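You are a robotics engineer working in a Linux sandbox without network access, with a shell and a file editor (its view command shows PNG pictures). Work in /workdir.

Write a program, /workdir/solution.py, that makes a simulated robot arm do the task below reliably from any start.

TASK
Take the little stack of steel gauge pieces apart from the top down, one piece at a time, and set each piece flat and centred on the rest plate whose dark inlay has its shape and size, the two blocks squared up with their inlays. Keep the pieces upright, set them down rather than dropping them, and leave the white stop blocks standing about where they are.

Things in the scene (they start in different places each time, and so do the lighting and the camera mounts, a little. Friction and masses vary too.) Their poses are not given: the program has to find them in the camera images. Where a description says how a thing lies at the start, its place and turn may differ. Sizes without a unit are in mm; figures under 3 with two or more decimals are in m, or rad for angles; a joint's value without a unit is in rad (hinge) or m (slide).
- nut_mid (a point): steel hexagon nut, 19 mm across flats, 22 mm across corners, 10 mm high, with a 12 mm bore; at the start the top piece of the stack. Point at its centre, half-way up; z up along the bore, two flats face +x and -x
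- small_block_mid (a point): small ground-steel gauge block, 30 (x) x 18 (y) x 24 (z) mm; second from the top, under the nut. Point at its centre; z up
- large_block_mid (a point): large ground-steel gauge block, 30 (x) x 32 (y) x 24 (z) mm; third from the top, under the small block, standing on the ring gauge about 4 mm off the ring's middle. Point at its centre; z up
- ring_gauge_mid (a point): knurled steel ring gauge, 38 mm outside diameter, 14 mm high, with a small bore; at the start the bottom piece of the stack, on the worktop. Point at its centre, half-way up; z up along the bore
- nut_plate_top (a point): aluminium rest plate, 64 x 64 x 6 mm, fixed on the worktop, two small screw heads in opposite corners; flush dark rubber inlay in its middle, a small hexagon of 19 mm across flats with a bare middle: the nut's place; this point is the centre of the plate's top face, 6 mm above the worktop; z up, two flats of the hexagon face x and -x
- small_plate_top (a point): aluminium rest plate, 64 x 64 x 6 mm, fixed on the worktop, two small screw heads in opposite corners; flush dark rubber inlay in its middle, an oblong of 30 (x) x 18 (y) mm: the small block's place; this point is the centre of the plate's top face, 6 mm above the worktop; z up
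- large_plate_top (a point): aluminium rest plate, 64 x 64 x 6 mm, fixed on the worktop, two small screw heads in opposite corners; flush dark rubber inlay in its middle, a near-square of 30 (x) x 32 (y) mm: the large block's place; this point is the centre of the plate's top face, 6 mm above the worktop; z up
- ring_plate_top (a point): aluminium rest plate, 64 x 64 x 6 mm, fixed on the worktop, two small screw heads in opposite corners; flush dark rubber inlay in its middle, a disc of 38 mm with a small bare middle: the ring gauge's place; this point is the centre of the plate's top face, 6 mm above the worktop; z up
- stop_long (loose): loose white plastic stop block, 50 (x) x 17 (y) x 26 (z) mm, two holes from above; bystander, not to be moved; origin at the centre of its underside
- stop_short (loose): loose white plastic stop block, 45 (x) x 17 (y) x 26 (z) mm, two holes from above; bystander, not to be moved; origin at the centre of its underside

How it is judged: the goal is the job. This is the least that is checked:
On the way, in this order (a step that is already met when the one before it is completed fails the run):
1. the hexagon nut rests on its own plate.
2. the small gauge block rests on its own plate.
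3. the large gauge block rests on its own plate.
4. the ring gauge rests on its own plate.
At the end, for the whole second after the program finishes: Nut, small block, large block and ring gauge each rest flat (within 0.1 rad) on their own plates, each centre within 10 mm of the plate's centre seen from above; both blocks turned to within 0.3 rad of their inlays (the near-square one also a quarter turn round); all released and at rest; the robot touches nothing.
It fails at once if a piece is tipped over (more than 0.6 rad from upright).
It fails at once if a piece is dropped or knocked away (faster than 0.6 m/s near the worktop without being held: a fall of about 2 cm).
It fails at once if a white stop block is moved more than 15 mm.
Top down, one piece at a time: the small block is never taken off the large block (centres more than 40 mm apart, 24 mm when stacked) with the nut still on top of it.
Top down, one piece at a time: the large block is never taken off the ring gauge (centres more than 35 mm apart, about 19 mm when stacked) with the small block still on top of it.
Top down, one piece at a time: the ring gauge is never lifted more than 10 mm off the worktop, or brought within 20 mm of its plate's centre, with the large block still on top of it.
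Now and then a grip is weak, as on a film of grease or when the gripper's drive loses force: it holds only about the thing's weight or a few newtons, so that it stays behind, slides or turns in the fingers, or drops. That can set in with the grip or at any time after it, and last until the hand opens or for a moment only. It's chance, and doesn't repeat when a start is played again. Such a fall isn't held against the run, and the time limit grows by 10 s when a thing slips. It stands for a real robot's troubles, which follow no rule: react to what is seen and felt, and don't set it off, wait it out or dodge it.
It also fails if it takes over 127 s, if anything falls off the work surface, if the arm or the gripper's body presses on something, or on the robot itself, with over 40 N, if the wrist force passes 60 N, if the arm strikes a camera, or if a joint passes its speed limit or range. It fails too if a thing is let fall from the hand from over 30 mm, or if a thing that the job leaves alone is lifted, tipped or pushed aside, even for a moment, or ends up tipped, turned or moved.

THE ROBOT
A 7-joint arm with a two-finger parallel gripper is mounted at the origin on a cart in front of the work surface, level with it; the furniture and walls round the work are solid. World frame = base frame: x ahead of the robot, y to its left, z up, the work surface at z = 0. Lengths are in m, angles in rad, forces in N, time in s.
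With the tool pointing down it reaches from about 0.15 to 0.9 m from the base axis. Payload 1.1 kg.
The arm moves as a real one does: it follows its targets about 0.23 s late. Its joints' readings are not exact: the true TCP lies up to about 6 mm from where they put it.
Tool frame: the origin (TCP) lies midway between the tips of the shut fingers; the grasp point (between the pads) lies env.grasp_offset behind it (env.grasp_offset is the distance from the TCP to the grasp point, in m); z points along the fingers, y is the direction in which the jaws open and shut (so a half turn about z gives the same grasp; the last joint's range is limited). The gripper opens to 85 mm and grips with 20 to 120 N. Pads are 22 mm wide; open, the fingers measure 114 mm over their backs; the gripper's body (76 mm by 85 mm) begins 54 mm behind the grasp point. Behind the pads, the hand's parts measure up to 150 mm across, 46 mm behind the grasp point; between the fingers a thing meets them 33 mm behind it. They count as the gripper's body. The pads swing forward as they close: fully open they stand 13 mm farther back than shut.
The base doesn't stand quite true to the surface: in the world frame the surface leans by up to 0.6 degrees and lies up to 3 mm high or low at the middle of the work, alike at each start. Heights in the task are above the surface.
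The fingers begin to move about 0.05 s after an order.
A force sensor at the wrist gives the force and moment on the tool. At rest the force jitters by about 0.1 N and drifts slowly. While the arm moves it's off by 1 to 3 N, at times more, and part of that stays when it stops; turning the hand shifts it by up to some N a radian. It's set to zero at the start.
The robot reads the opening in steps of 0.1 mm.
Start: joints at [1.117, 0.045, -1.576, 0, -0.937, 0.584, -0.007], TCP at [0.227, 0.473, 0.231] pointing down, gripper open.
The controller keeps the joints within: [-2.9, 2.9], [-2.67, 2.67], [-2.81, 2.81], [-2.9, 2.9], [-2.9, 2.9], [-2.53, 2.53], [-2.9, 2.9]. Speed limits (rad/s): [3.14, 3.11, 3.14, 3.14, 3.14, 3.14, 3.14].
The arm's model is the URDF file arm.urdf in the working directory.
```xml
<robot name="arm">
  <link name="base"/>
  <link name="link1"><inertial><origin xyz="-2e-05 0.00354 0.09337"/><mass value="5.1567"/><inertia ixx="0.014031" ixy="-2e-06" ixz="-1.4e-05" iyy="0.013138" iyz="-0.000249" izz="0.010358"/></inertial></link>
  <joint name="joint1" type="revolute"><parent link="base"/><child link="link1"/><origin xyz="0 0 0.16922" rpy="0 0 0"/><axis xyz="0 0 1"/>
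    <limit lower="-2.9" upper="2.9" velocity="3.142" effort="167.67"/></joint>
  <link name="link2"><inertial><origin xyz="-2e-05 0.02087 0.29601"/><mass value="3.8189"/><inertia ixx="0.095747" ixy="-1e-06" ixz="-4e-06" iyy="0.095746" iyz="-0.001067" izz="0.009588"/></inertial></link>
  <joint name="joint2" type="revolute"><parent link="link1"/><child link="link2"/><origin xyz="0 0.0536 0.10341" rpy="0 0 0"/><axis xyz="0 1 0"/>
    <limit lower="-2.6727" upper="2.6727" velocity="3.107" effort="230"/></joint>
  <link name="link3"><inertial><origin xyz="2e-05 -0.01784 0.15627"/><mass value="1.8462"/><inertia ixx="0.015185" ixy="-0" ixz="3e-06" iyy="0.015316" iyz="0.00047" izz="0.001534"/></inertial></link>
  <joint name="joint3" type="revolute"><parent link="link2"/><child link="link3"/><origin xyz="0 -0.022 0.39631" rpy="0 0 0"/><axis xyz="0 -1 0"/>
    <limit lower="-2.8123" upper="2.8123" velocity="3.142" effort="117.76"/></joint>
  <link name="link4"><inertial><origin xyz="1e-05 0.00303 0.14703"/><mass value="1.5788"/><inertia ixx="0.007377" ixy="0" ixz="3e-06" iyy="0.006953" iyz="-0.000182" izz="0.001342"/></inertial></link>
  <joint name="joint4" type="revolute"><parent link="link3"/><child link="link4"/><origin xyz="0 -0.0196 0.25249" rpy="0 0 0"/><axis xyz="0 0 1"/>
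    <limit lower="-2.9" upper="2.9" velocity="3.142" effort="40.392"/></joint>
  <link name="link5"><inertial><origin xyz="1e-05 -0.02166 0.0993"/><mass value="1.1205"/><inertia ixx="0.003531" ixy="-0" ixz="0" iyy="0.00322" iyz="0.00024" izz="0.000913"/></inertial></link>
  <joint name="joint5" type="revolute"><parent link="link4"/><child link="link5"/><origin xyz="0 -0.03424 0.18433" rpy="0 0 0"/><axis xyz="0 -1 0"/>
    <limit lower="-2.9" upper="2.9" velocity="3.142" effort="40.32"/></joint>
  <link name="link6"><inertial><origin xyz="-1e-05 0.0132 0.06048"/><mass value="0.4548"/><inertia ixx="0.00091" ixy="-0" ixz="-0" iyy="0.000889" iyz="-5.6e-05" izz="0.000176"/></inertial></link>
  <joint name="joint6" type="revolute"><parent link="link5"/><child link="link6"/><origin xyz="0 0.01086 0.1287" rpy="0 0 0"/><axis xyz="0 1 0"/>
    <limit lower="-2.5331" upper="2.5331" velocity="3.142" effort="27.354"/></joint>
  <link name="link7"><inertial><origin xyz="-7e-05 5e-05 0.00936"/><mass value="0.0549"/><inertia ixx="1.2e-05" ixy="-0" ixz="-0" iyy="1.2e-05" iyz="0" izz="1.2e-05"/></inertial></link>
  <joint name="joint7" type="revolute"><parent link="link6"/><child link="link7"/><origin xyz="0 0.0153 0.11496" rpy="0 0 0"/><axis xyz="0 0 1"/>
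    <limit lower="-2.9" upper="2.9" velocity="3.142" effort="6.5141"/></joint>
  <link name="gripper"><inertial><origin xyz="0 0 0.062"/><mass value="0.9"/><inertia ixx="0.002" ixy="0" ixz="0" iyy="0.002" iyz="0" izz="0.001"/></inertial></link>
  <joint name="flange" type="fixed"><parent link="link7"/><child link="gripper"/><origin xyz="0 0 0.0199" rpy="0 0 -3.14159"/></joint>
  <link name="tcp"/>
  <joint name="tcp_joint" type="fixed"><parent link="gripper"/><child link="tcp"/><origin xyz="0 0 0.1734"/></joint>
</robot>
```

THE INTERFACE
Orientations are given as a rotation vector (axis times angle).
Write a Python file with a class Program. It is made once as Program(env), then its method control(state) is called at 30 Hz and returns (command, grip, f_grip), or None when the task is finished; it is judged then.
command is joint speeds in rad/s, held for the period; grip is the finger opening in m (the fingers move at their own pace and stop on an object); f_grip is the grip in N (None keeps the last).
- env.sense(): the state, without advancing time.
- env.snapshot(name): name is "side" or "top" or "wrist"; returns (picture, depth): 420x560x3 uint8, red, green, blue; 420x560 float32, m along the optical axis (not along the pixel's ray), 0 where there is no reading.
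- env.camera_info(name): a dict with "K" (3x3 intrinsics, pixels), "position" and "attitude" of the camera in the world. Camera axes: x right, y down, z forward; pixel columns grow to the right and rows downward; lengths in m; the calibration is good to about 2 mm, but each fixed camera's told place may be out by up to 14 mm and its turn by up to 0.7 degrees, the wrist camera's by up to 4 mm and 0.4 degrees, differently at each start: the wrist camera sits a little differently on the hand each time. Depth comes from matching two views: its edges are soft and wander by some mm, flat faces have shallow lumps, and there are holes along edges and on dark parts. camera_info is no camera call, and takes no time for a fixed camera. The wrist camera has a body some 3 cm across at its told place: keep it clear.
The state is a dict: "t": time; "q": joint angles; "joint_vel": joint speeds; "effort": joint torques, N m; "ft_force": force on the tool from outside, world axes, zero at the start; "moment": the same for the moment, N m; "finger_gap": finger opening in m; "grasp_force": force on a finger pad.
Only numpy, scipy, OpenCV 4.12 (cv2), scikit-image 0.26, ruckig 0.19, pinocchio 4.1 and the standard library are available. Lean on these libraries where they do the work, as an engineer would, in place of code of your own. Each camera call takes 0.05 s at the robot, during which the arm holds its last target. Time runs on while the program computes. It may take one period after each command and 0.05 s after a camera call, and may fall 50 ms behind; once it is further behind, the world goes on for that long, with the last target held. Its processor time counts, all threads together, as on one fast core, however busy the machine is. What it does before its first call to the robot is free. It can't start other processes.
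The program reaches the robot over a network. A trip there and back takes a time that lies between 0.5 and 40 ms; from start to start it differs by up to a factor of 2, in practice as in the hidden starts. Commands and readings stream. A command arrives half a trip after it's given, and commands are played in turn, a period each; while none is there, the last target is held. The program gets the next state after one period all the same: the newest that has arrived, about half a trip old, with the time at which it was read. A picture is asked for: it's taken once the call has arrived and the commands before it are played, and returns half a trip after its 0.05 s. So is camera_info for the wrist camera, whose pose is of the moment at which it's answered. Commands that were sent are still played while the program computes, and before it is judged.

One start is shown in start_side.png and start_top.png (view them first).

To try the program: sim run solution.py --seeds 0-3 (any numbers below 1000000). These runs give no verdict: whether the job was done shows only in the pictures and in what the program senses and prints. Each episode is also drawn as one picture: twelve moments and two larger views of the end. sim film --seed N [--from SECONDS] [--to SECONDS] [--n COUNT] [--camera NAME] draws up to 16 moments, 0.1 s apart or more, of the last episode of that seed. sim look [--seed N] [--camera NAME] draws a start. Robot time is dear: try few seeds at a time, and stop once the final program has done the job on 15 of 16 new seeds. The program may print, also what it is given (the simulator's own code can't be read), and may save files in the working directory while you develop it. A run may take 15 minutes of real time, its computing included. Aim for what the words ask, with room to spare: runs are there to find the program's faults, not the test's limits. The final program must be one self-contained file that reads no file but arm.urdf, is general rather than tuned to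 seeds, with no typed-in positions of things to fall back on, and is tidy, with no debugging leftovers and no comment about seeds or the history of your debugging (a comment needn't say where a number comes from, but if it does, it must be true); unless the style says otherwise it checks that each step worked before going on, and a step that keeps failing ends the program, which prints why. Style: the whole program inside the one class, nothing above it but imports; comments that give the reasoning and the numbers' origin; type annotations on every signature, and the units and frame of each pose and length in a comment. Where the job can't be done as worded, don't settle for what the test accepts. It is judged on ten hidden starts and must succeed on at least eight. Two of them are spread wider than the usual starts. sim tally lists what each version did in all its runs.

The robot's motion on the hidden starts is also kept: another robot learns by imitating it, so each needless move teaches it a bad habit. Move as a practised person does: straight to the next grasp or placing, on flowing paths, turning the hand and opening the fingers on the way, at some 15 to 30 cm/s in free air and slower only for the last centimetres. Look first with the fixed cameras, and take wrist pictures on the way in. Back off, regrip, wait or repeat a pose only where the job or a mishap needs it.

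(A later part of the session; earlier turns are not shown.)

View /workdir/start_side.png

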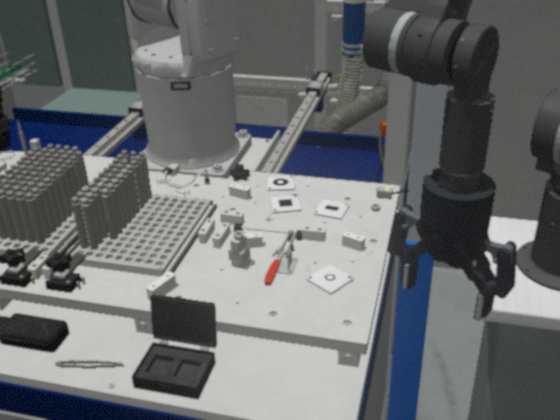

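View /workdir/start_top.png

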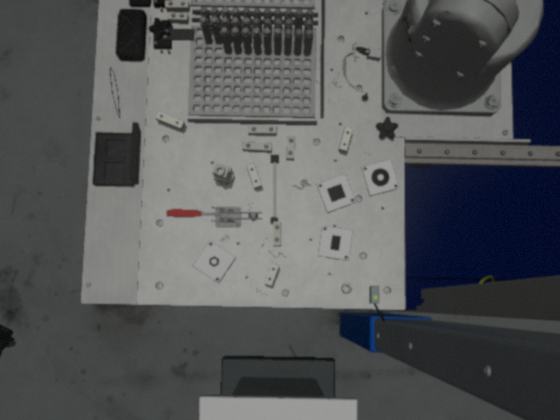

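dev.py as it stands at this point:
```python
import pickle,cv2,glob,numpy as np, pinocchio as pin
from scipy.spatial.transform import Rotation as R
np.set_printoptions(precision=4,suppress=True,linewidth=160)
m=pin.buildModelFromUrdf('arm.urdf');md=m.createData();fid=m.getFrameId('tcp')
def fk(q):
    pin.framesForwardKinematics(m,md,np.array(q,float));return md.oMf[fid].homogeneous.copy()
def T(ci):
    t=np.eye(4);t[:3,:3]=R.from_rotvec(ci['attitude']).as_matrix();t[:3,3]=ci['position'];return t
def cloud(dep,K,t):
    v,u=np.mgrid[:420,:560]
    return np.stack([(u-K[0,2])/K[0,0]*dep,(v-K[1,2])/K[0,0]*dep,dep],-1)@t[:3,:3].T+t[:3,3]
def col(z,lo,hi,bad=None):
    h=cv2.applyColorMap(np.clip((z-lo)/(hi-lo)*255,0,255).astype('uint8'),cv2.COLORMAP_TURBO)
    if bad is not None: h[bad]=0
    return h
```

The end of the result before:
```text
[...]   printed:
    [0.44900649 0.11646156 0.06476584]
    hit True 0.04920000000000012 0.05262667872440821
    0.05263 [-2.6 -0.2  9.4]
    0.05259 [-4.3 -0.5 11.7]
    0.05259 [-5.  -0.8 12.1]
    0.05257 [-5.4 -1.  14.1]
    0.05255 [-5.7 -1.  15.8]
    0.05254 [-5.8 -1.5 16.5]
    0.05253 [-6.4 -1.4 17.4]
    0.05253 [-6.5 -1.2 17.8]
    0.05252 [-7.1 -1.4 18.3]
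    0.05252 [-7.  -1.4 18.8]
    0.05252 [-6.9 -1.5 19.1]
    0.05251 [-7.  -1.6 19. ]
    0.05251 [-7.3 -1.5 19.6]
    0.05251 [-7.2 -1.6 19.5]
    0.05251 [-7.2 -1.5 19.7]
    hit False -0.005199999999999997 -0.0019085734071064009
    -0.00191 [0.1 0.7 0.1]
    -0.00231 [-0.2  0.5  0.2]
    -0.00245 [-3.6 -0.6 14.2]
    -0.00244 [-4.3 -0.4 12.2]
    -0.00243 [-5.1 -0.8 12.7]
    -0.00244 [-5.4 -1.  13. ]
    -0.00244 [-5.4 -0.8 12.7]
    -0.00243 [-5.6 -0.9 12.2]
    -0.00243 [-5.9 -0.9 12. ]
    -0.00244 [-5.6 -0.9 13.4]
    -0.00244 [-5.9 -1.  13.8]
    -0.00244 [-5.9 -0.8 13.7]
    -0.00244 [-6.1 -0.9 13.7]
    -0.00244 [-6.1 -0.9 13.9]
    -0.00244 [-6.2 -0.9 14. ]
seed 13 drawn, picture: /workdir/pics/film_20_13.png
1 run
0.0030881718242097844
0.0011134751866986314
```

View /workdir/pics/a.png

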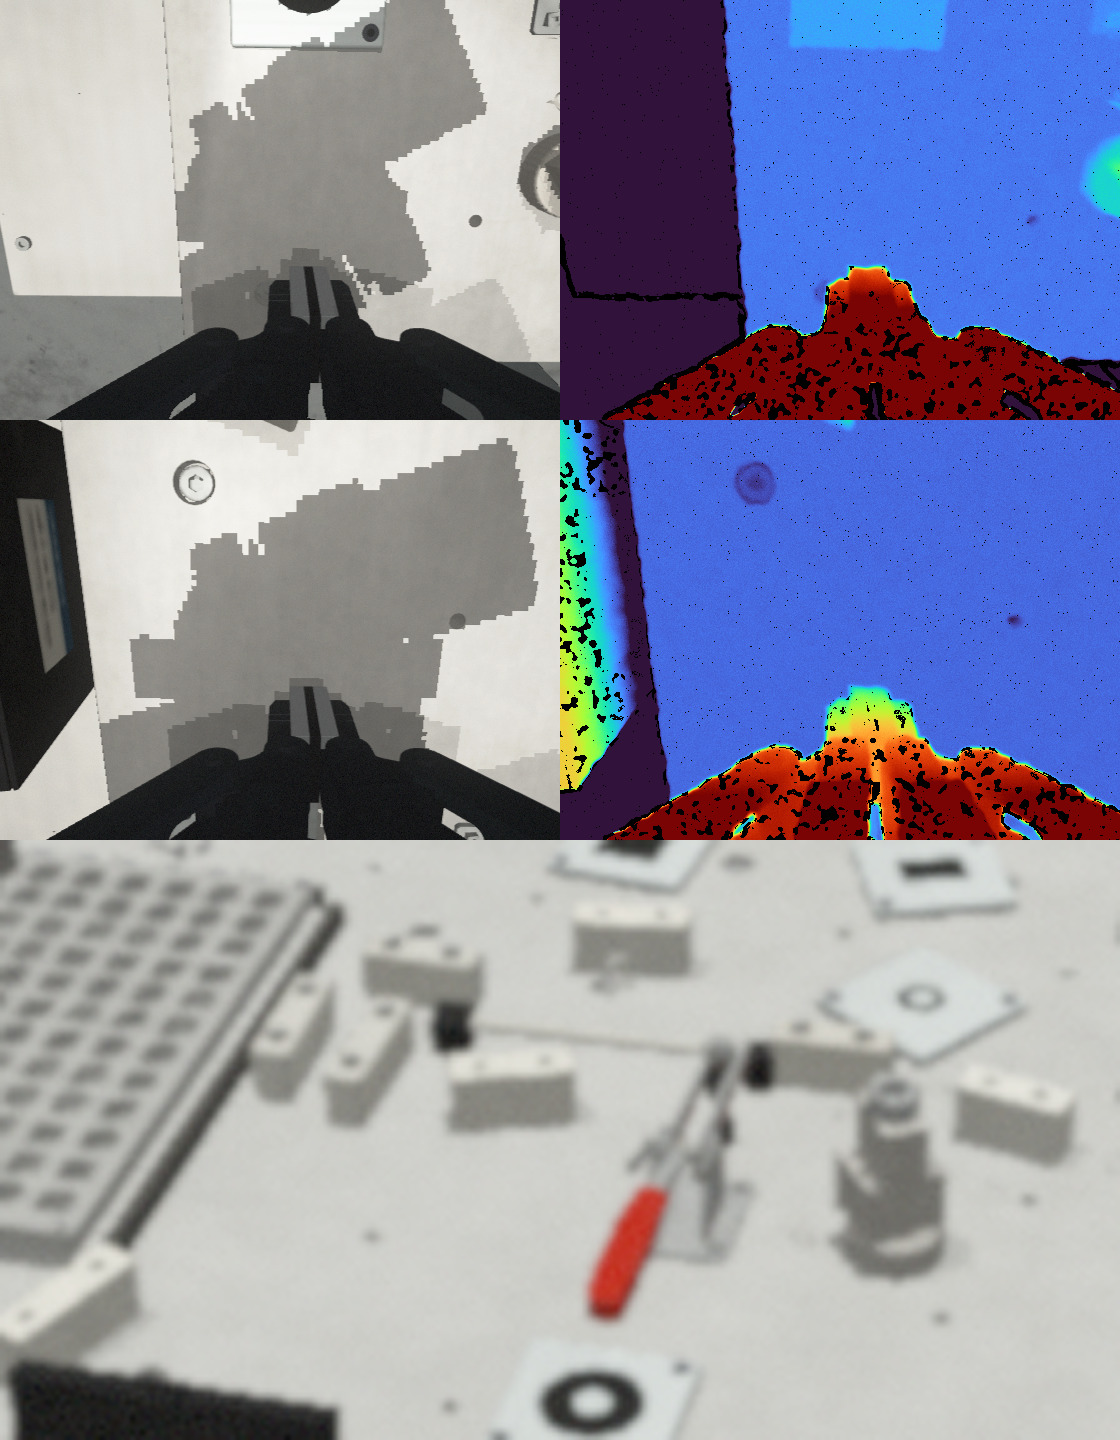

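```bash
cd /workdir; python - <<'E'
from dev import *
o=[]
for f in sorted(glob.glob('data/s*'))[:12]:
    d=pickle.load(open(f,'rb'));(im,dep),ci=d['wrist'];K=ci['K'];t=np.linalg.inv(fk(d['state']['q']))@T(ci)
    z,y=np.meshgrid(np.arange(0,-.065,-.0002),np.arange(.03,.062,.0002),indexing='ij');r=[]
    for sg in (-1,1):
        p=(np.stack([0*z+.011,(sg*y)[:,::sg],z],-1)-t[:3,3])@t[:3,:3]
        u=(p[...,0]/p[...,2]*K[0,0]+K[0,2]).astype('f');v=(p[...,1]/p[...,2]*K[0,0]+K[1,2]).astype('f')
        a=cv2.remap(im[...,::-1],u,v,cv2.INTER_CUBIC);a=cv2.convertScaleAbs(a,alpha=1.8);a[::50,::5]=255;r.append(a)
    o.append(np.hstack(r))
cv2.imwrite('pics/a.png',np.vstack([np.hstack(o[i:i+4]) for i in (0,4,8)]))
print(K)
E
```

View /workdir/pics/a.png

```text
[[417.329    0.     279.8908]
 [  0.     417.329  210.5464]
 [  0.       0.       1.    ]]
```

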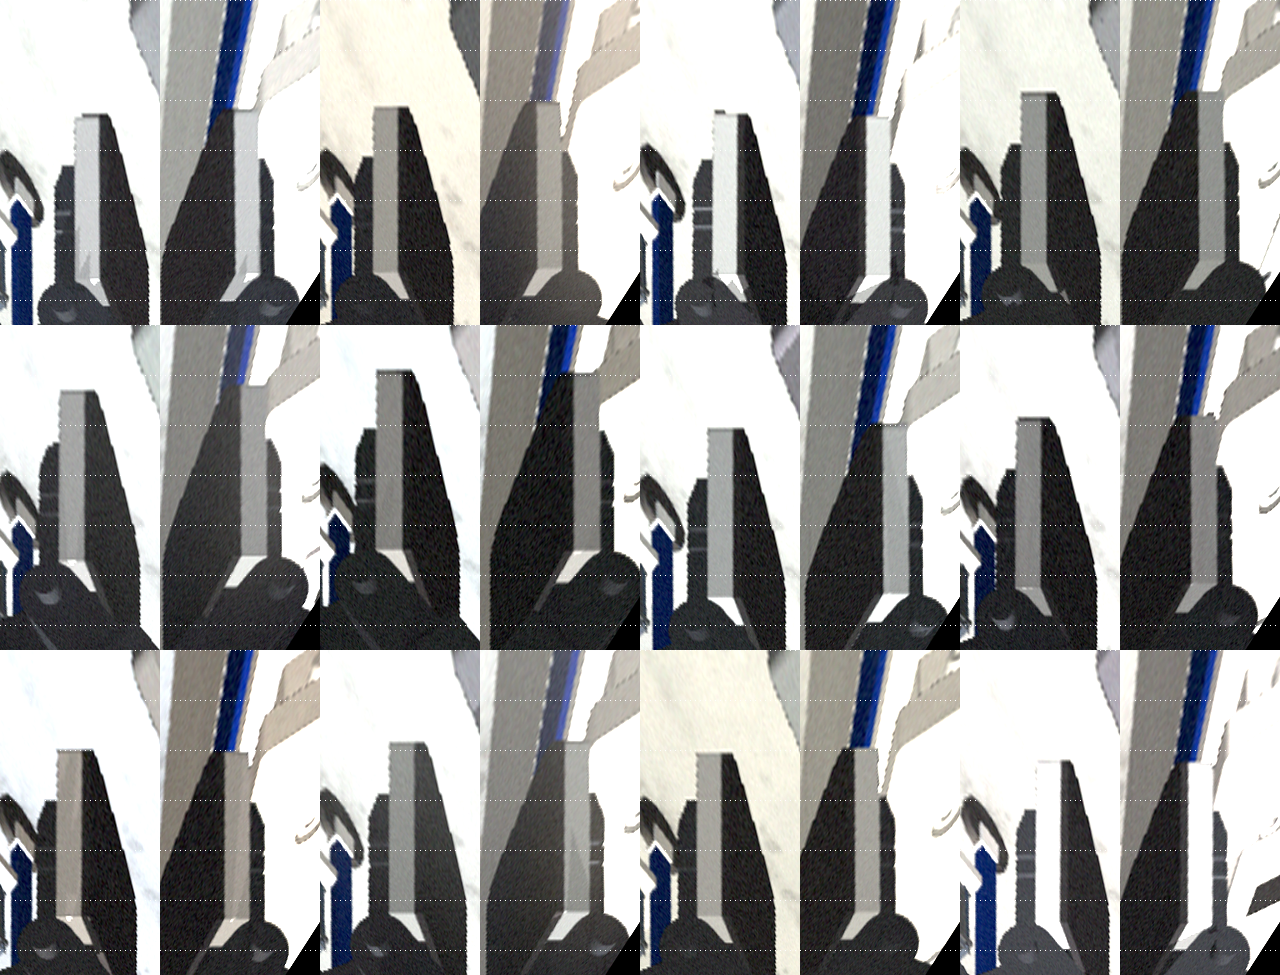

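```bash
cd /workdir; cat > cal.py <<'E'
from dev import *
def cal(im,dep,K,t):
    P=cloud(dep,K,t)
    def rect(x,y,z):
        p=(np.stack([0*z+x,y,z],-1)-t[:3,3])@t[:3,:3]
        return (p[...,0]/p[...,2]*K[0,0]+K[0,2]).astype('f'),(p[...,1]/p[...,2]*K[0,0]+K[1,2]).astype('f')
    sel=(dep>0)&(abs(abs(P[...,1])-.0465)<.006)&(abs(P[...,2]+.034)<.01)&(P[...,0]>0)
    x=np.percentile(P[sel,0],60)
    g=cv2.cvtColor(im,cv2.COLOR_RGB2GRAY).astype('f')
    zs=np.arange(-.002,-.062,-.0002);ys=np.arange(.034,.058,.0002)
    z,y=np.meshgrid(zs,ys,indexing='ij');out=[]
    for it in range(2):
      out=[];xs=[]
      for sg in (-1,1):
        u,v=rect(x,sg*y,z);a=cv2.remap(g,u,v,cv2.INTER_LINEAR)
        pr=np.median(a[(zs<-.032)&(zs>-.044)],0);dv=np.gradient(cv2.GaussianBlur(pr[None],(0,0),1.5)[0])
        sc=dv[:-24]-dv[24:];i=sc.argmax()
        i0=i-3+dv[i-3:i+4].argmax();i1=i+21+dv[i+21:i+28].argmin()
        X=cv2.remap(P[...,0].astype('f'),u,v,0)[(zs<-.025)&(zs>-.046),i0+6:i1-6];xs.append(np.median(X))
        pz=np.log(a[:,i0-9:i0-2]).mean(1);dz=np.gradient(cv2.GaussianBlur(pz[None],(0,0),1.5)[0]);j=dz[:130].argmin()
        out+= [ys[i0],ys[i1],zs[j]]
      x=np.mean(xs)
    return np.r_[xs,out,(out[3]-out[0])/2,(out[3]+out[0])/2]*1000
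A=[]
for f in sorted(glob.glob('data/s*')):
    d=pickle.load(open(f,'rb'));(im,dep),ci=d['wrist'];K=ci['K'];t=np.linalg.inv(fk(d['state']['q']))@T(ci)
    A.append(cal(im,dep,K,t));print(f,A[-1].round(1),d['state']['finger_gap'])
print(np.mean(A,0),np.std(A,0))
log,pics=pickle.load(open('data/w35862.pkl','rb'))
for tag,(im,dep),ci,t0,st,st2 in pics[:7]: print(cal(im,dep,K,t).round(1))
E
python cal.py
```

```text
Traceback (most recent call last):
  File "/workdir/cal.py", line 27, in <module>
    A.append(cal(im,dep,K,t));print(f,A[-1].round(1),d['state']['finger_gap'])
             ~~~^^^^^^^^^^^^
  File "/workdir/cal.py", line 18, in cal
    i0=i-3+dv[i-3:i+4].argmax();i1=i+21+dv[i+21:i+28].argmin()
           ~~~~~~~~~~~~~~~~~~^^
ValueError: attempt to get argmax of an empty sequence
```

```bash
cd /workdir; sed -i 's/sc=dv\[:-24\]-dv\[24:\];i=sc.argmax()/sc=np.minimum(dv[:-24],-dv[24:]);sc[:10]=0;i=sc.argmax()/; s/x=np.percentile(P\[sel,0\],60)/x=np.percentile(P[sel,0],50)/; s/ys=np.arange(.034,.058/ys=np.arange(.030,.062/' cal.py; python cal.py
```

```text
data/s00.pkl [  9.4   9.6  42.8  48.  -19.8  46.2  51.2 -18.6   1.7  44.5] 0.08541
data/s01.pkl [ 10.   10.2  46.8  52.  -19.6  42.   47.2 -18.4  -2.4  44.4] 0.08541
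data/s02.pkl [  8.7   8.6  43.8  48.8 -18.2  45.   50.2  -9.2   0.6  44.4] 0.08541
data/s03.pkl [ 12.3  12.4  43.8  48.8 -21.2  44.4  49.6  -6.    0.3  44.1] 0.08541
data/s04.pkl [ 12.7  13.2  43.8  48.8 -17.4  44.4  49.4  -4.2   0.3  44.1] 0.08541
data/s05.pkl [ 14.9  14.4  43.2  48.2 -17.   45.2  50.4 -17.4   1.   44.2] 0.08541
data/s06.pkl [ 11.4  11.7  43.   48.  -21.8  46.   51.2 -20.6   1.5  44.5] 0.08541
data/s07.pkl [ 11.3  12.2  45.2  50.2 -20.2  43.4  48.6  -7.6  -0.9  44.3] 0.08541
data/s08.pkl [ 11.2  11.3  45.4  50.4 -20.4  42.6  47.6 -13.8  -1.4  44. ] 0.08541
data/s09.pkl [ 11.3  11.4  42.8  47.8 -19.2  46.4  51.6 -18.8   1.8  44.6] 0.08541
data/s10.pkl [  9.3   9.8  46.4  51.6 -17.8  42.   47.2 -16.6  -2.2  44.2] 0.08541
data/s11.pkl [  8.2   8.5  43.2  48.4 -16.8  45.6  50.8 -11.8   1.2  44.4] 0.08541
data/s12.pkl [ 13.2  13.5  44.2  49.4 -21.8  44.   49.2 -21.4  -0.1  44.1] 0.08541
data/s13.pkl [ 11.6  12.   42.2  47.2 -20.8  46.4  51.4 -20.4   2.1  44.3] 0.08541
Traceback (most recent call last):
  File "/workdir/cal.py", line 27, in <module>
    A.append(cal(im,dep,K,t));print(f,A[-1].round(1),d['state']['finger_gap'])
             ~~~^^^^^^^^^^^^
  File "/workdir/cal.py", line 18, in cal
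    i0=i-3+dv[i-3:i+4].argmax();i1=i+21+dv[i+21:i+28].argmin()
           ~~~~~~~~~~~~~~~~~~^^
ValueError: attempt to get argmax of an empty sequence
```

```bash
cd /workdir; sim film --seed 13 --from 6 --to 12 --n 2 --camera top; sim film --seed 13 --from 6 --to 12 --n 2 --camera side; ls pics
```

View /workdir/pics/film_20_13.png

```text
picture: /workdir/pics/part_0_13.png
picture: /workdir/pics/part_1_13.png
a.png
b.png
film_19_13.png
film_20_13.png
look_1.png
look_2.png
look_3.png
look_4.png
look_5.png
look_6.png
look_7.png
look_8.png
look_9.png
part_0_13.png
part_1_13.png
```

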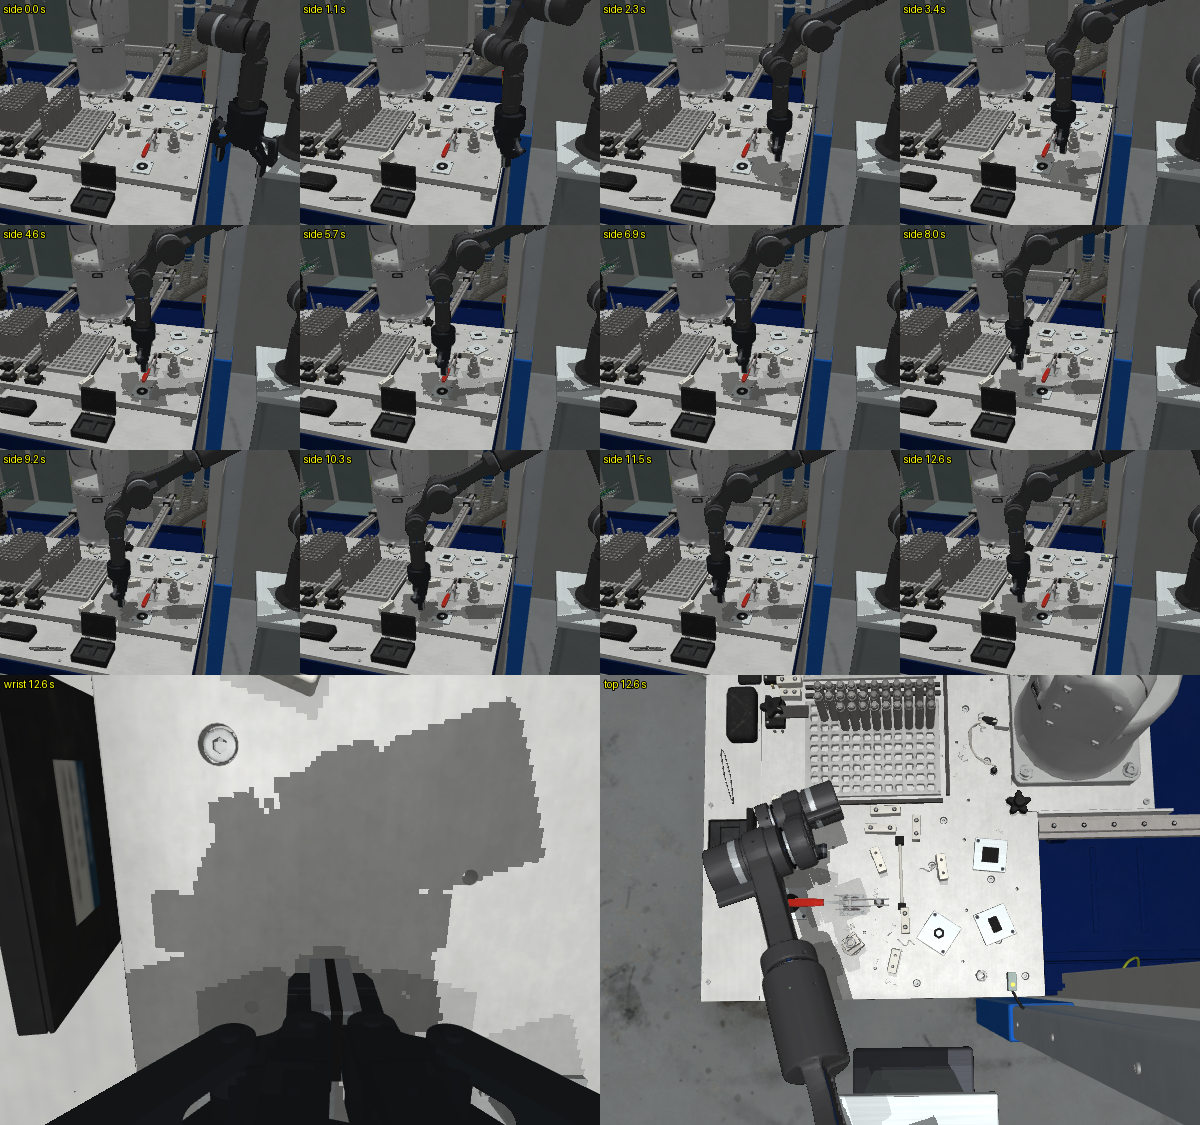

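```bash
cd /workdir; cat > solution.py <<'E'
from __future__ import annotations

from collections import deque
from collections.abc import Callable, Generator
from dataclasses import dataclass, field, replace
from types import SimpleNamespace
from typing import Any

import cv2
import numpy as np
import pinocchio as pin
import ruckig
from scipy import ndimage
from scipy.spatial import cKDTree
from scipy.spatial.transform import Rotation


class Program:
    """Takes the gauge stack apart and sets each piece on its rest plate.

    The fixed cameras give the rough layout. Wrist pictures taken on the way
    in give exact places; they share the arm's joint errors, so those cancel.
    Each grasp is chosen together with its placing, for clearance at both
    ends. A placing is felt with the force sensor and checked in a picture; a
    piece that slips is searched for and fetched again.

    Units are m, rad, s and N. Positions are in the world frame unless a
    comment says otherwise; a "height" is measured from the worktop.
      spot: [x, y, yaw] of a piece or an inlay.
      pose: [x, y, z, yaw, lean, bend] of the TCP. yaw is the heading of the
            tool's x axis (the camera's side), lean tips the fingers towards
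            that heading, bend is joint 6 and settles the arm's redundancy.
    The job is a generator: each `yield` lets one control period pass.
    """

    PERIOD = 1 / 30

    # Limits of one leg of a path: (m/s, m/s^2, m/s^3).
    TRAVEL = (0.28, 0.8, 5.0)
    NEAR = (0.16, 0.6, 4.0)
    GENTLE = (0.045, 0.4, 4.0)
    CREEP = (0.013, 0.4, 8.0)  # the arm yields 1 mm per 5.5 N and lags 0.23 s
    RECOIL = (0.25, 6.0, 200.0)
    TURN_RADIUS = 0.2  # m of path that one rad counts as: 1.4 rad/s in travel
    MAX_JOINT_SPEED = 2.0  # rad/s, two thirds of the limit
    BEND = 0.1  # keeps joint 5's wide housing over the hand, past the posts

    GRIP_FORCE = 30.0  # N; the heaviest piece weighs under 2 N
    PICK_PLAY = 0.018  # opening beyond a piece's width when reaching for it
    RELEASE_PLAY = 0.010  # and when letting go of it
    TOUCH_FORCE = 4.0  # N, above the sensor's 1 to 3 N error in motion
    BUMP_FORCE = 15.0  # N, a contact that was not meant to happen
    ATTEMPTS = 5  # per piece

    PLATE_SIDE = 0.064
    PLATE_HEIGHT = 0.006
    SCREW_OFFSET = 0.025  # along both of a plate's axes, read off pictures
    HANDLE_DEPTH = 0.012  # the clamp's red handle is about 10 mm thick

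    # The grey strip on each pad's side, in the tool frame with the hand wide
    # open, measured in wrist pictures and against a touch on the worktop.
    STRIP_X = 0.011
    STRIP_INNER_Y = 0.0443
    STRIP_WIDTH = 0.005
    STRIP_TIP_Z = -0.0171

    # The obstacle map spans the arm's reach in front of the cart.
    MAP_CORNER = np.array([0.24, -0.45])
    MAP_SHAPE = (220, 300)
    MAP_CELL = 0.003
    ROOM = 0.008  # clearance that is comfortable given the map's errors

    # Spheres round the forearm and wrist, sized from pictures of the arm:
    # (joint, x, y, z in that joint's frame, radius).
    ARM_SPHERES = (
        (4, 0, 0, -0.05, 0.042), (4, 0, 0, 0.0, 0.042), (4, 0, 0, 0.05, 0.042),
        (4, 0, 0, 0.12, 0.035), (5, 0, -0.005, 0, 0.047), (5, 0, 0.075, 0, 0.047),
        (5, 0, -0.015, 0.07, 0.035), (6, 0, -0.048, 0, 0.038), (6, 0, 0.015, 0, 0.038),
        (7, 0, 0, 0, 0.04), (7, 0.073, 0, 0.045, 0.025),
    )

    class Failure(Exception):
        """The job cannot go on."""

    class Mishap(Exception):
        """This attempt at a piece went wrong; another may work."""

    @dataclass(eq=False)
    class Piece:
        """An upright prism, and what is known of it and of its plate."""

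        name: str
        faces: np.ndarray  # rows (heading of a pair of faces, width across)
        period: float  # smallest turn that maps the outline onto itself
        tall: float
        bore: float  # diameter
        squared: bool  # must line up with its inlay
        spot: np.ndarray | None = None
        base: float = 0.0  # height of its underside
        level: float = 0.0  # world z of the worktop under it
        seen: bool = False  # spot comes from the wrist camera
        placed: bool = False
        rough_plate: np.ndarray | None = None  # spot as the top camera has it
        plate: np.ndarray | None = None  # spot as the wrist camera has it
        plate_level: float = 0.0  # world z of the worktop under the plate
        plate_weight: float = 0.0  # trust in `plate`
        stencils: dict[str, np.ndarray] = field(default_factory=dict)

    @dataclass
    class View:
        """One picture with its depth turned into points."""

        colour: np.ndarray
        grey: np.ndarray
        intrinsics: np.ndarray
        camera: np.ndarray  # 4x4, camera frame to world
        points: np.ndarray  # per pixel, world frame
        height: np.ndarray  # per pixel; NaN in holes and on the hand
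        plane: np.ndarray  # worktop z = plane . [x, y, 1]

    @dataclass
    class Hold:
        """How a piece sits in the hand."""

        width: float  # across the gripped faces
        length: float  # across the other way
        turn: float  # the hand's yaw minus the piece's
        lean: float  # the hand's lean with the piece upright
        ahead: float  # TCP ahead of the piece's axis, along the hand's heading
        above: float  # TCP above the piece's underside

    @dataclass
    class Station:
        """Where the hand grips or lets go, and how it gets in and out."""

        pose: np.ndarray
        loaded_slide: float  # level run along the heading, from pose to the
        empty_slide: float  # vertical way up: with the piece and without
        cost: float

    @dataclass
    class Leg:
        """A straight, jerk-limited change of pose. Legs overlap and add up."""

        change: np.ndarray
        length: float
        profile: ruckig.Trajectory
        clock: float = 0.0
        done: float = 0.0  # share of `change` already made

    def __init__(self, env: Any) -> None:
        self.env = env
        self.model = pin.buildModelFromUrdf("arm.urdf")
        self.data = self.model.createData()
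        self.tcp_frame = self.model.getFrameId("tcp")

        quarter = np.pi / 2
        hexagon = np.array([(k * np.pi / 3, 0.019) for k in range(3)])
        disc = np.array([(k * np.pi / 12, 0.038) for k in range(12)])
        small = np.array([(0, 0.030), (quarter, 0.018)])
        large = np.array([(0, 0.030), (quarter, 0.032)])
        self.pieces = [  # top down
            self.Piece("nut", hexagon, np.pi / 3, 0.010, 0.012, False),
            self.Piece("small block", small, np.pi, 0.024, 0.0, True),
            self.Piece("large block", large, np.pi, 0.024, 0.0, True),
            self.Piece("ring gauge", disc, np.pi / 12, 0.014, 0.012, False),
        ]
        for index, piece in enumerate(self.pieces):
            piece.base = sum(lower.tall for lower in self.pieces[index + 1:])
            self.draw_stencils(piece)

        # Obstacle heights: `rough` lies as the top camera has it, `fine` is
        # from the wrist camera and NaN where that has not looked.
        self.rough = np.zeros(self.MAP_SHAPE, np.float32)
        self.fine = np.full(self.MAP_SHAPE, np.nan, np.float32)
        self.tall_points = cKDTree(np.zeros((1, 3)))  # as the top camera has them
        self.top_camera = np.zeros(3)
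        self.handle_rays = np.zeros((0, 3))  # from the top camera, z = -1
        self.handle_height = 0.0
        self.stack_seen = np.zeros((2, 2))  # xy by the top and the wrist camera
        self.mount = np.eye(4)  # wrist camera frame to tool frame

        self.state: dict[str, Any] = {}
        self.forces: deque[np.ndarray] = deque(maxlen=12)
        self.joints = np.zeros(7)  # the controller's target
        self.rest_joints = np.zeros(7)
        self.target = np.zeros(6)  # pose that `joints` stand for
        self.legs: list[Program.Leg] = []
        self.pace = 1.0  # rate of the legs' clocks
        self.opening = 0.085
        self.held_width = 0.0  # finger gap on the piece being carried, else 0
        self.guarded = True
        self.job = self.run()

    # ------------------------------------------------------------- the job

    def control(self, state: dict[str, Any]) -> tuple[np.ndarray, float, float] | None:
        """Runs the job for one period and returns the joint speeds for it."""
        self.state = state
        self.forces.append(np.asarray(state["ft_force"]))
        try:
            trouble = self.trouble()
            if trouble:
                self.job.throw(self.Mishap(trouble))
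            else:
                next(self.job)
        except StopIteration:
            return None
        except (self.Failure, self.Mishap) as reason:
            print(f"Giving up: {reason}")
            return None
        return self.advance(), self.opening, self.GRIP_FORCE

    def trouble(self) -> str:
        """Names what has just gone wrong, if anything has."""
        # A nut gripped on its corners may still snap 3 mm onto its flats.
        if self.held_width and self.state["finger_gap"] < self.held_width - 0.004:
            return "it slipped out of the fingers"
        if self.guarded and np.linalg.norm(self.force_change()) > self.BUMP_FORCE:
            return "the hand bumped into something"
        return ""

    def run(self) -> Generator[None, None, None]:
        """Surveys the worktop, then moves the pieces top down."""
        self.joints = np.array(self.state["q"], float)
        self.rest_joints = self.joints.copy()
        tool = self.tool_at(self.joints)
        self.target = np.r_[tool[:3, 3], np.arctan2(tool[1, 0], tool[0, 0]), 0, self.joints[5]]
        self.calibrate_mount()
        self.survey()
        for piece in self.pieces:
            yield from self.transfer(piece)
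        yield from self.until(lambda: not self.legs and self.behind() < 0.003)
        print("All four pieces rest on their plates.")

    def transfer(self, piece: Piece) -> Generator[None, None, None]:
        """Brings one piece to its plate, starting afresh after a mishap."""
        for attempt in range(self.ATTEMPTS):
            try:
                if attempt:
                    yield from self.recover(piece)
                if not piece.placed:
                    pick, hold = yield from self.fetch(piece)
                    yield from self.deliver(piece, pick, hold)
                return
            except self.Mishap as reason:
                print(f"{piece.name}, attempt {attempt + 1}: {reason}")
        raise self.Failure(f"the {piece.name} went wrong {self.ATTEMPTS} times")

    def fetch(self, piece: Piece) -> Generator[None, None, tuple[Station, Hold]]:
        """Travels to the piece, measuring it on the way in, and grips it."""
        pick, hold = self.choose_grasp(piece)
        self.opening = min(hold.width + self.PICK_PLAY, 0.085)
        # The top camera's place for the stack may be 25 mm out, so the first
        # approach stays higher and looks earlier.
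        hover = piece.tall + (0.045 if piece.seen else 0.07)
        yield from self.set_off(self.slid(pick.pose, pick.empty_slide), hold, hover)
        if not piece.seen:
            for distance in (0.25, 0.11):
                yield from self.until(lambda: self.level_distance() < distance)
                yield from self.look(piece)
            pick, hold = self.choose_grasp(piece)
            self.steer(self.slid(pick.pose, pick.empty_slide), self.goal()[2])
        yield from self.sink(pick.pose[2] + hover)
        yield from self.until(lambda: self.level_distance() < 0.03)
        if not (yield from self.look(piece)):
            raise self.Mishap("it is not where it was expected")

        pick, hold = self.choose_grasp(piece)
        self.opening = min(hold.width + self.PICK_PLAY, 0.085)
        self.steer(self.slid(pick.pose, pick.empty_slide), pick.pose[2] + piece.tall + 0.012)
        # A last picture from nearly above, while the hand is still clear.
        yield from self.until(lambda: self.level_distance() < 0.004 and self.turn_left() < 0.2)
        if self.locate_piece(self.wrist_view(), piece, 0.006):
            turn = hold.turn + self.wrap(pick.pose[3] - piece.spot[2] - hold.turn, piece.period)
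            yaw = pick.pose[3] - (turn - hold.turn) * (len(piece.faces) < 12)
            pick.pose = self.pose_for(piece.spot, piece.level + piece.base, yaw, hold)
        self.go(self.slid(pick.pose, pick.empty_slide), self.NEAR)
        if pick.empty_slide:
            yield from self.until(lambda: self.height_left() < 0.004)
            self.go(pick.pose, self.NEAR)
        yield from self.until(lambda: self.behind() < 0.003)
        return pick, (yield from self.grip(piece, hold))

    def grip(self, piece: Piece, hold: Hold) -> Generator[None, None, Hold]:
        """Shuts the fingers and checks that they met the expected faces."""
        self.opening = 0.0
        gaps: deque[float] = deque(maxlen=3)
        for tick in range(45):
            yield
            gaps.append(self.state["finger_gap"])
            if tick > 5 and np.ptp(gaps) < 0.0003:
                break
        gap = gaps[-1]
        # The large block's sides differ by 2 mm: the gap tells them apart
        # better than a picture does. The nut may be caught on its corners.
        if piece.squared and abs(gap - hold.length) < abs(gap - hold.width) < 0.004:
            hold = replace(hold, width=hold.length, length=hold.width, turn=hold.turn + np.pi / 2)
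        if not -0.002 < gap - hold.width < 0.0035:
            raise self.Mishap(f"the fingers stopped at {gap * 1000:.1f} mm")
        self.held_width = gap
        return hold

    def deliver(self, piece: Piece, pick: Station, hold: Hold) -> Generator[None, None, None]:
        """Carries the gripped piece to its plate, sets it down and checks it."""
        place = self.choose_placing(piece, hold, pick.pose[3])
        if pick.loaded_slide:
            self.go(self.slid(pick.pose, pick.loaded_slide) + self.up(0.003), self.NEAR)
            yield from self.until(lambda: self.level_left() < 0.004)
        # Straight up until the fingertips are past the piece's top, so that
        # a piece that stays behind is not dragged off the stack.
        hover = 0.065
        yield from self.set_off(self.slid(place.pose, place.loaded_slide), hold, hover,
                                pick.pose[2] + piece.tall)
        yield from self.sink(place.pose[2] + hover)
        yield from self.until(lambda: self.level_distance() < 0.025)
        view = self.wrist_view()
        hold = self.check_hold(view, piece, hold)
        yield
        self.locate_plate(view, piece)
        if piece.plate is None:
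            yield from self.inspect_plate(piece)
        else:
            yield from self.update_map(view)
        place = self.choose_placing(piece, hold, place.pose[3])
        yield from self.set_down(place)

        self.held_width = 0.0
        self.opening = hold.width + self.RELEASE_PLAY
        yield from self.until(lambda: self.state["finger_gap"] > self.opening - 0.003)
        self.guarded = True
        piece.spot = np.r_[piece.plate[:2], place.pose[3] - hold.turn]
        piece.base, piece.level = self.PLATE_HEIGHT, piece.plate_level
        if place.empty_slide:
            self.go(self.slid(place.pose, place.empty_slide) + self.up(0.003), self.NEAR)
            yield from self.until(lambda: self.level_left() < 0.004)
        self.go(np.r_[self.goal()[:2], place.pose[2] + hover, self.goal()[3:]], self.TRAVEL)
        yield from self.until(lambda: self.target[2] > place.pose[2] + piece.tall + 0.006)
        piece.placed = self.locate_piece(self.wrist_view(), piece, 0.015) and self.is_home(piece)
        if not piece.placed:
            raise self.Mishap("it does not sit properly on its plate")

    def inspect_plate(self, piece: Piece) -> Generator[None, None, None]:
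        """Steps back and up for a plate that the load has hidden so far."""
        self.go(self.slid(self.goal(), -0.04) + self.up(0.05), self.TRAVEL)
        yield from self.until(lambda: self.behind() < 0.01)
        yield from self.look(None)
        if piece.plate is None:
            raise self.Failure(f"the wrist camera cannot find the {piece.name}'s plate")

    def set_down(self, place: Station) -> Generator[None, None, None]:
        """Lowers the piece until the wrist feels the plate take it."""
        entry = self.slid(place.pose, place.loaded_slide)
        self.steer(entry, place.pose[2] + 0.045)
        yield from self.until(lambda: self.level_left() < 0.005 and self.turn_left() < 0.15)
        stages = [(entry + self.up(0.016), self.NEAR)]
        if place.loaded_slide:
            stages = [(entry + self.up(0.005), self.NEAR), (place.pose + self.up(0.005), self.NEAR)]
        for pose, limits in stages:
            self.go(pose, limits)
            yield from self.until(lambda: self.distance_left() < 0.004 or self.touching(2))
        # The heights are good to about 2 mm; the creep goes well beyond that.
        for rise, limits in ((0.003, self.GENTLE), (-0.008, self.CREEP)):
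            if not self.touching(2):
                self.go(place.pose + self.up(rise), limits)
                yield from self.until(lambda: self.distance_left() < 0.0007 or self.touching(1))
        yield from self.until(lambda: self.touching(1), timeout=0.5)
        if not self.touching(1):
            raise self.Mishap("no plate was felt under it")
        self.guarded = False
        self.recoil()
        # A piece can hang low by no more than its depth in the fingers.
        if self.tcp()[2] > place.pose[2] + 0.02 or self.level_distance() > 0.01:
            raise self.Mishap("it met something on the way down")
        yield

    def is_home(self, piece: Piece) -> bool:
        """Whether the piece is centred and square, to half of what is allowed."""
        askew = self.wrap(piece.spot[2] - piece.plate[2], self.squaring_step(piece))
        return bool(np.linalg.norm(piece.spot[:2] - piece.plate[:2]) < 0.005
                    and abs(piece.base - self.PLATE_HEIGHT) < 0.003
                    and (not piece.squared or abs(askew) < 0.15))

    def recover(self, piece: Piece) -> Generator[None, None, None]:
        """Stops, frees the hand and finds the piece again."""
        where, was_held = self.tcp(), self.held_width
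        self.held_width, self.guarded = 0.0, False
        if np.linalg.norm(self.force_change()) > 2 * self.TOUCH_FORCE:
            self.recoil()
        else:
            yield from self.brake()
        gap = self.state["finger_gap"]
        if was_held and gap > was_held - 0.004:
            yield from self.put_back(piece)
        self.opening = max(self.opening, min(self.state["finger_gap"] + 0.012, 0.085))
        yield from self.until(lambda: self.state["finger_gap"] > self.opening - 0.003)
        # A piece that falls keeps its speed, so it lands between where it was
        # lost and where the hand has stopped, or a little beyond.
        stop = self.goal()
        for height in (0.12, 0.25):
            self.go(np.r_[stop[:2], max(piece.level + height, stop[2]), stop[3], 0, stop[5]], self.TRAVEL)
            yield from self.until(lambda: self.target[2] > piece.level + 0.08)
            self.opening, self.guarded = 0.085, True
            yield from self.until(lambda: self.behind() < 0.004 and self.state["finger_gap"] > 0.08)
            view = self.wrist_view()
            if self.search(view, piece, where[:2]):
                self.locate_plate(view, piece)
                piece.placed = piece.plate is not None and self.is_home(piece)
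                return
        raise self.Failure(f"the {piece.name} is nowhere to be seen standing upright")

    def put_back(self, piece: Piece) -> Generator[None, None, None]:
        """Returns a piece that is still in the hand to where it was picked."""
        pose = self.goal()
        self.go(np.r_[pose[:2], piece.level + 0.1, pose[3:]], self.NEAR)
        yield from self.until(lambda: self.height_left() < 0.01)
        self.go(self.last_pick + self.up(piece.level + 0.1 - self.last_pick[2]), self.TRAVEL)
        yield from self.until(lambda: self.level_left() < 0.005)
        yield from self.set_down(self.Station(self.last_pick, 0.0, 0.0, 0.0))

    # -------------------------------------------------------------- motion

    def set_off(self, pose: np.ndarray, hold: Hold, hover: float,
                straight_to: float = -1.0) -> Generator[None, None, None]:
        """Rises over what lies between here and `pose`, and heads for it.

        The hand ends at least `hover` above `pose`, and does not move sideways
        before the TCP is at z = `straight_to`.
        """
        start = self.goal()
        points = self.obstacles(np.mean([start[:2], pose[:2]], axis=0), 0.45)
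        way = pose[:2] - start[:2]
        along = np.clip((points[:, :2] - start[:2]) @ way / max(way @ way, 1e-9), 0, 1)
        beside = np.linalg.norm(points[:, :2] - start[:2] - along[:, None] * way, axis=1)
        # Fingers and load reach 50 mm from the TCP; a leaning hand 80 more.
        in_lane = beside < 0.05 + 0.1 * max(start[4], pose[4])
        near_start = in_lane & (along * np.linalg.norm(way) < 0.06)
        hang = hold.above + self.pieces[0].level
        cruise = max(points[in_lane, 2].max(initial=0) + hang + 0.022, pose[2] + hover)
        if start[2] < cruise:
            self.go(np.r_[start[:2], cruise, start[3:]], self.TRAVEL)
        clear = min(max(points[near_start, 2].max(initial=0) + hang + 0.004, straight_to), cruise - 0.002)
        yield from self.until(lambda: self.target[2] > clear)
        self.go(np.r_[pose[:2], cruise, pose[3:]], self.TRAVEL)

    def sink(self, z: float) -> Generator[None, None, None]:
        """Rounds the end of the travel off, down to world `z`."""
        yield from self.until(lambda: self.level_left() < 0.04)
        self.steer(self.goal(), z)

    def steer(self, pose: np.ndarray, z: float) -> None:
        """Bends the path under way so that it ends over `pose`, at world `z`."""
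        goal = self.goal()
        self.go(np.r_[pose[:2], goal[2], pose[3:]], self.TRAVEL)
        self.go(np.r_[pose[:2], z, pose[3:]], self.NEAR)

    def go(self, pose: np.ndarray, limits: tuple[float, float, float]) -> None:
        """Adds a leg from the present goal to `pose`; does not wait."""
        change = pose - self.goal()
        length = max(np.linalg.norm(change[:3]), self.TURN_RADIUS * np.abs(change[3:]).max())
        if length < 1e-5:
            return
        request, profile = ruckig.InputParameter(1), ruckig.Trajectory(1)
        request.target_position = [length]
        request.max_velocity, request.max_acceleration, request.max_jerk = ([x] for x in limits)
        ruckig.Ruckig(1).calculate(request, profile)
        self.legs.append(self.Leg(change, length, profile))

    def advance(self) -> np.ndarray:
        """Plays the legs for one period, slowed if a joint would go too fast."""
        step = self.PERIOD * self.pace
        for _ in range(4):
            shares = [leg.profile.at_time(min(leg.clock + step, leg.profile.duration))[0][0] / leg.length
                      for leg in self.legs]
            target = self.target + sum(leg.change * (share - leg.done) for leg, share in zip(self.legs, shares))
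            speeds = (self.solve_joints(target, self.joints, 2) - self.joints) / self.PERIOD
            excess = np.abs(speeds).max() / self.MAX_JOINT_SPEED
            if excess <= 1:
                break
            step *= 0.9 / excess
        speeds /= max(excess, 1)
        for leg, share in zip(self.legs, shares):
            leg.clock, leg.done = leg.clock + step, share
        self.legs = [leg for leg in self.legs if leg.clock < leg.profile.duration]
        self.target, self.joints = target, self.joints + speeds * self.PERIOD
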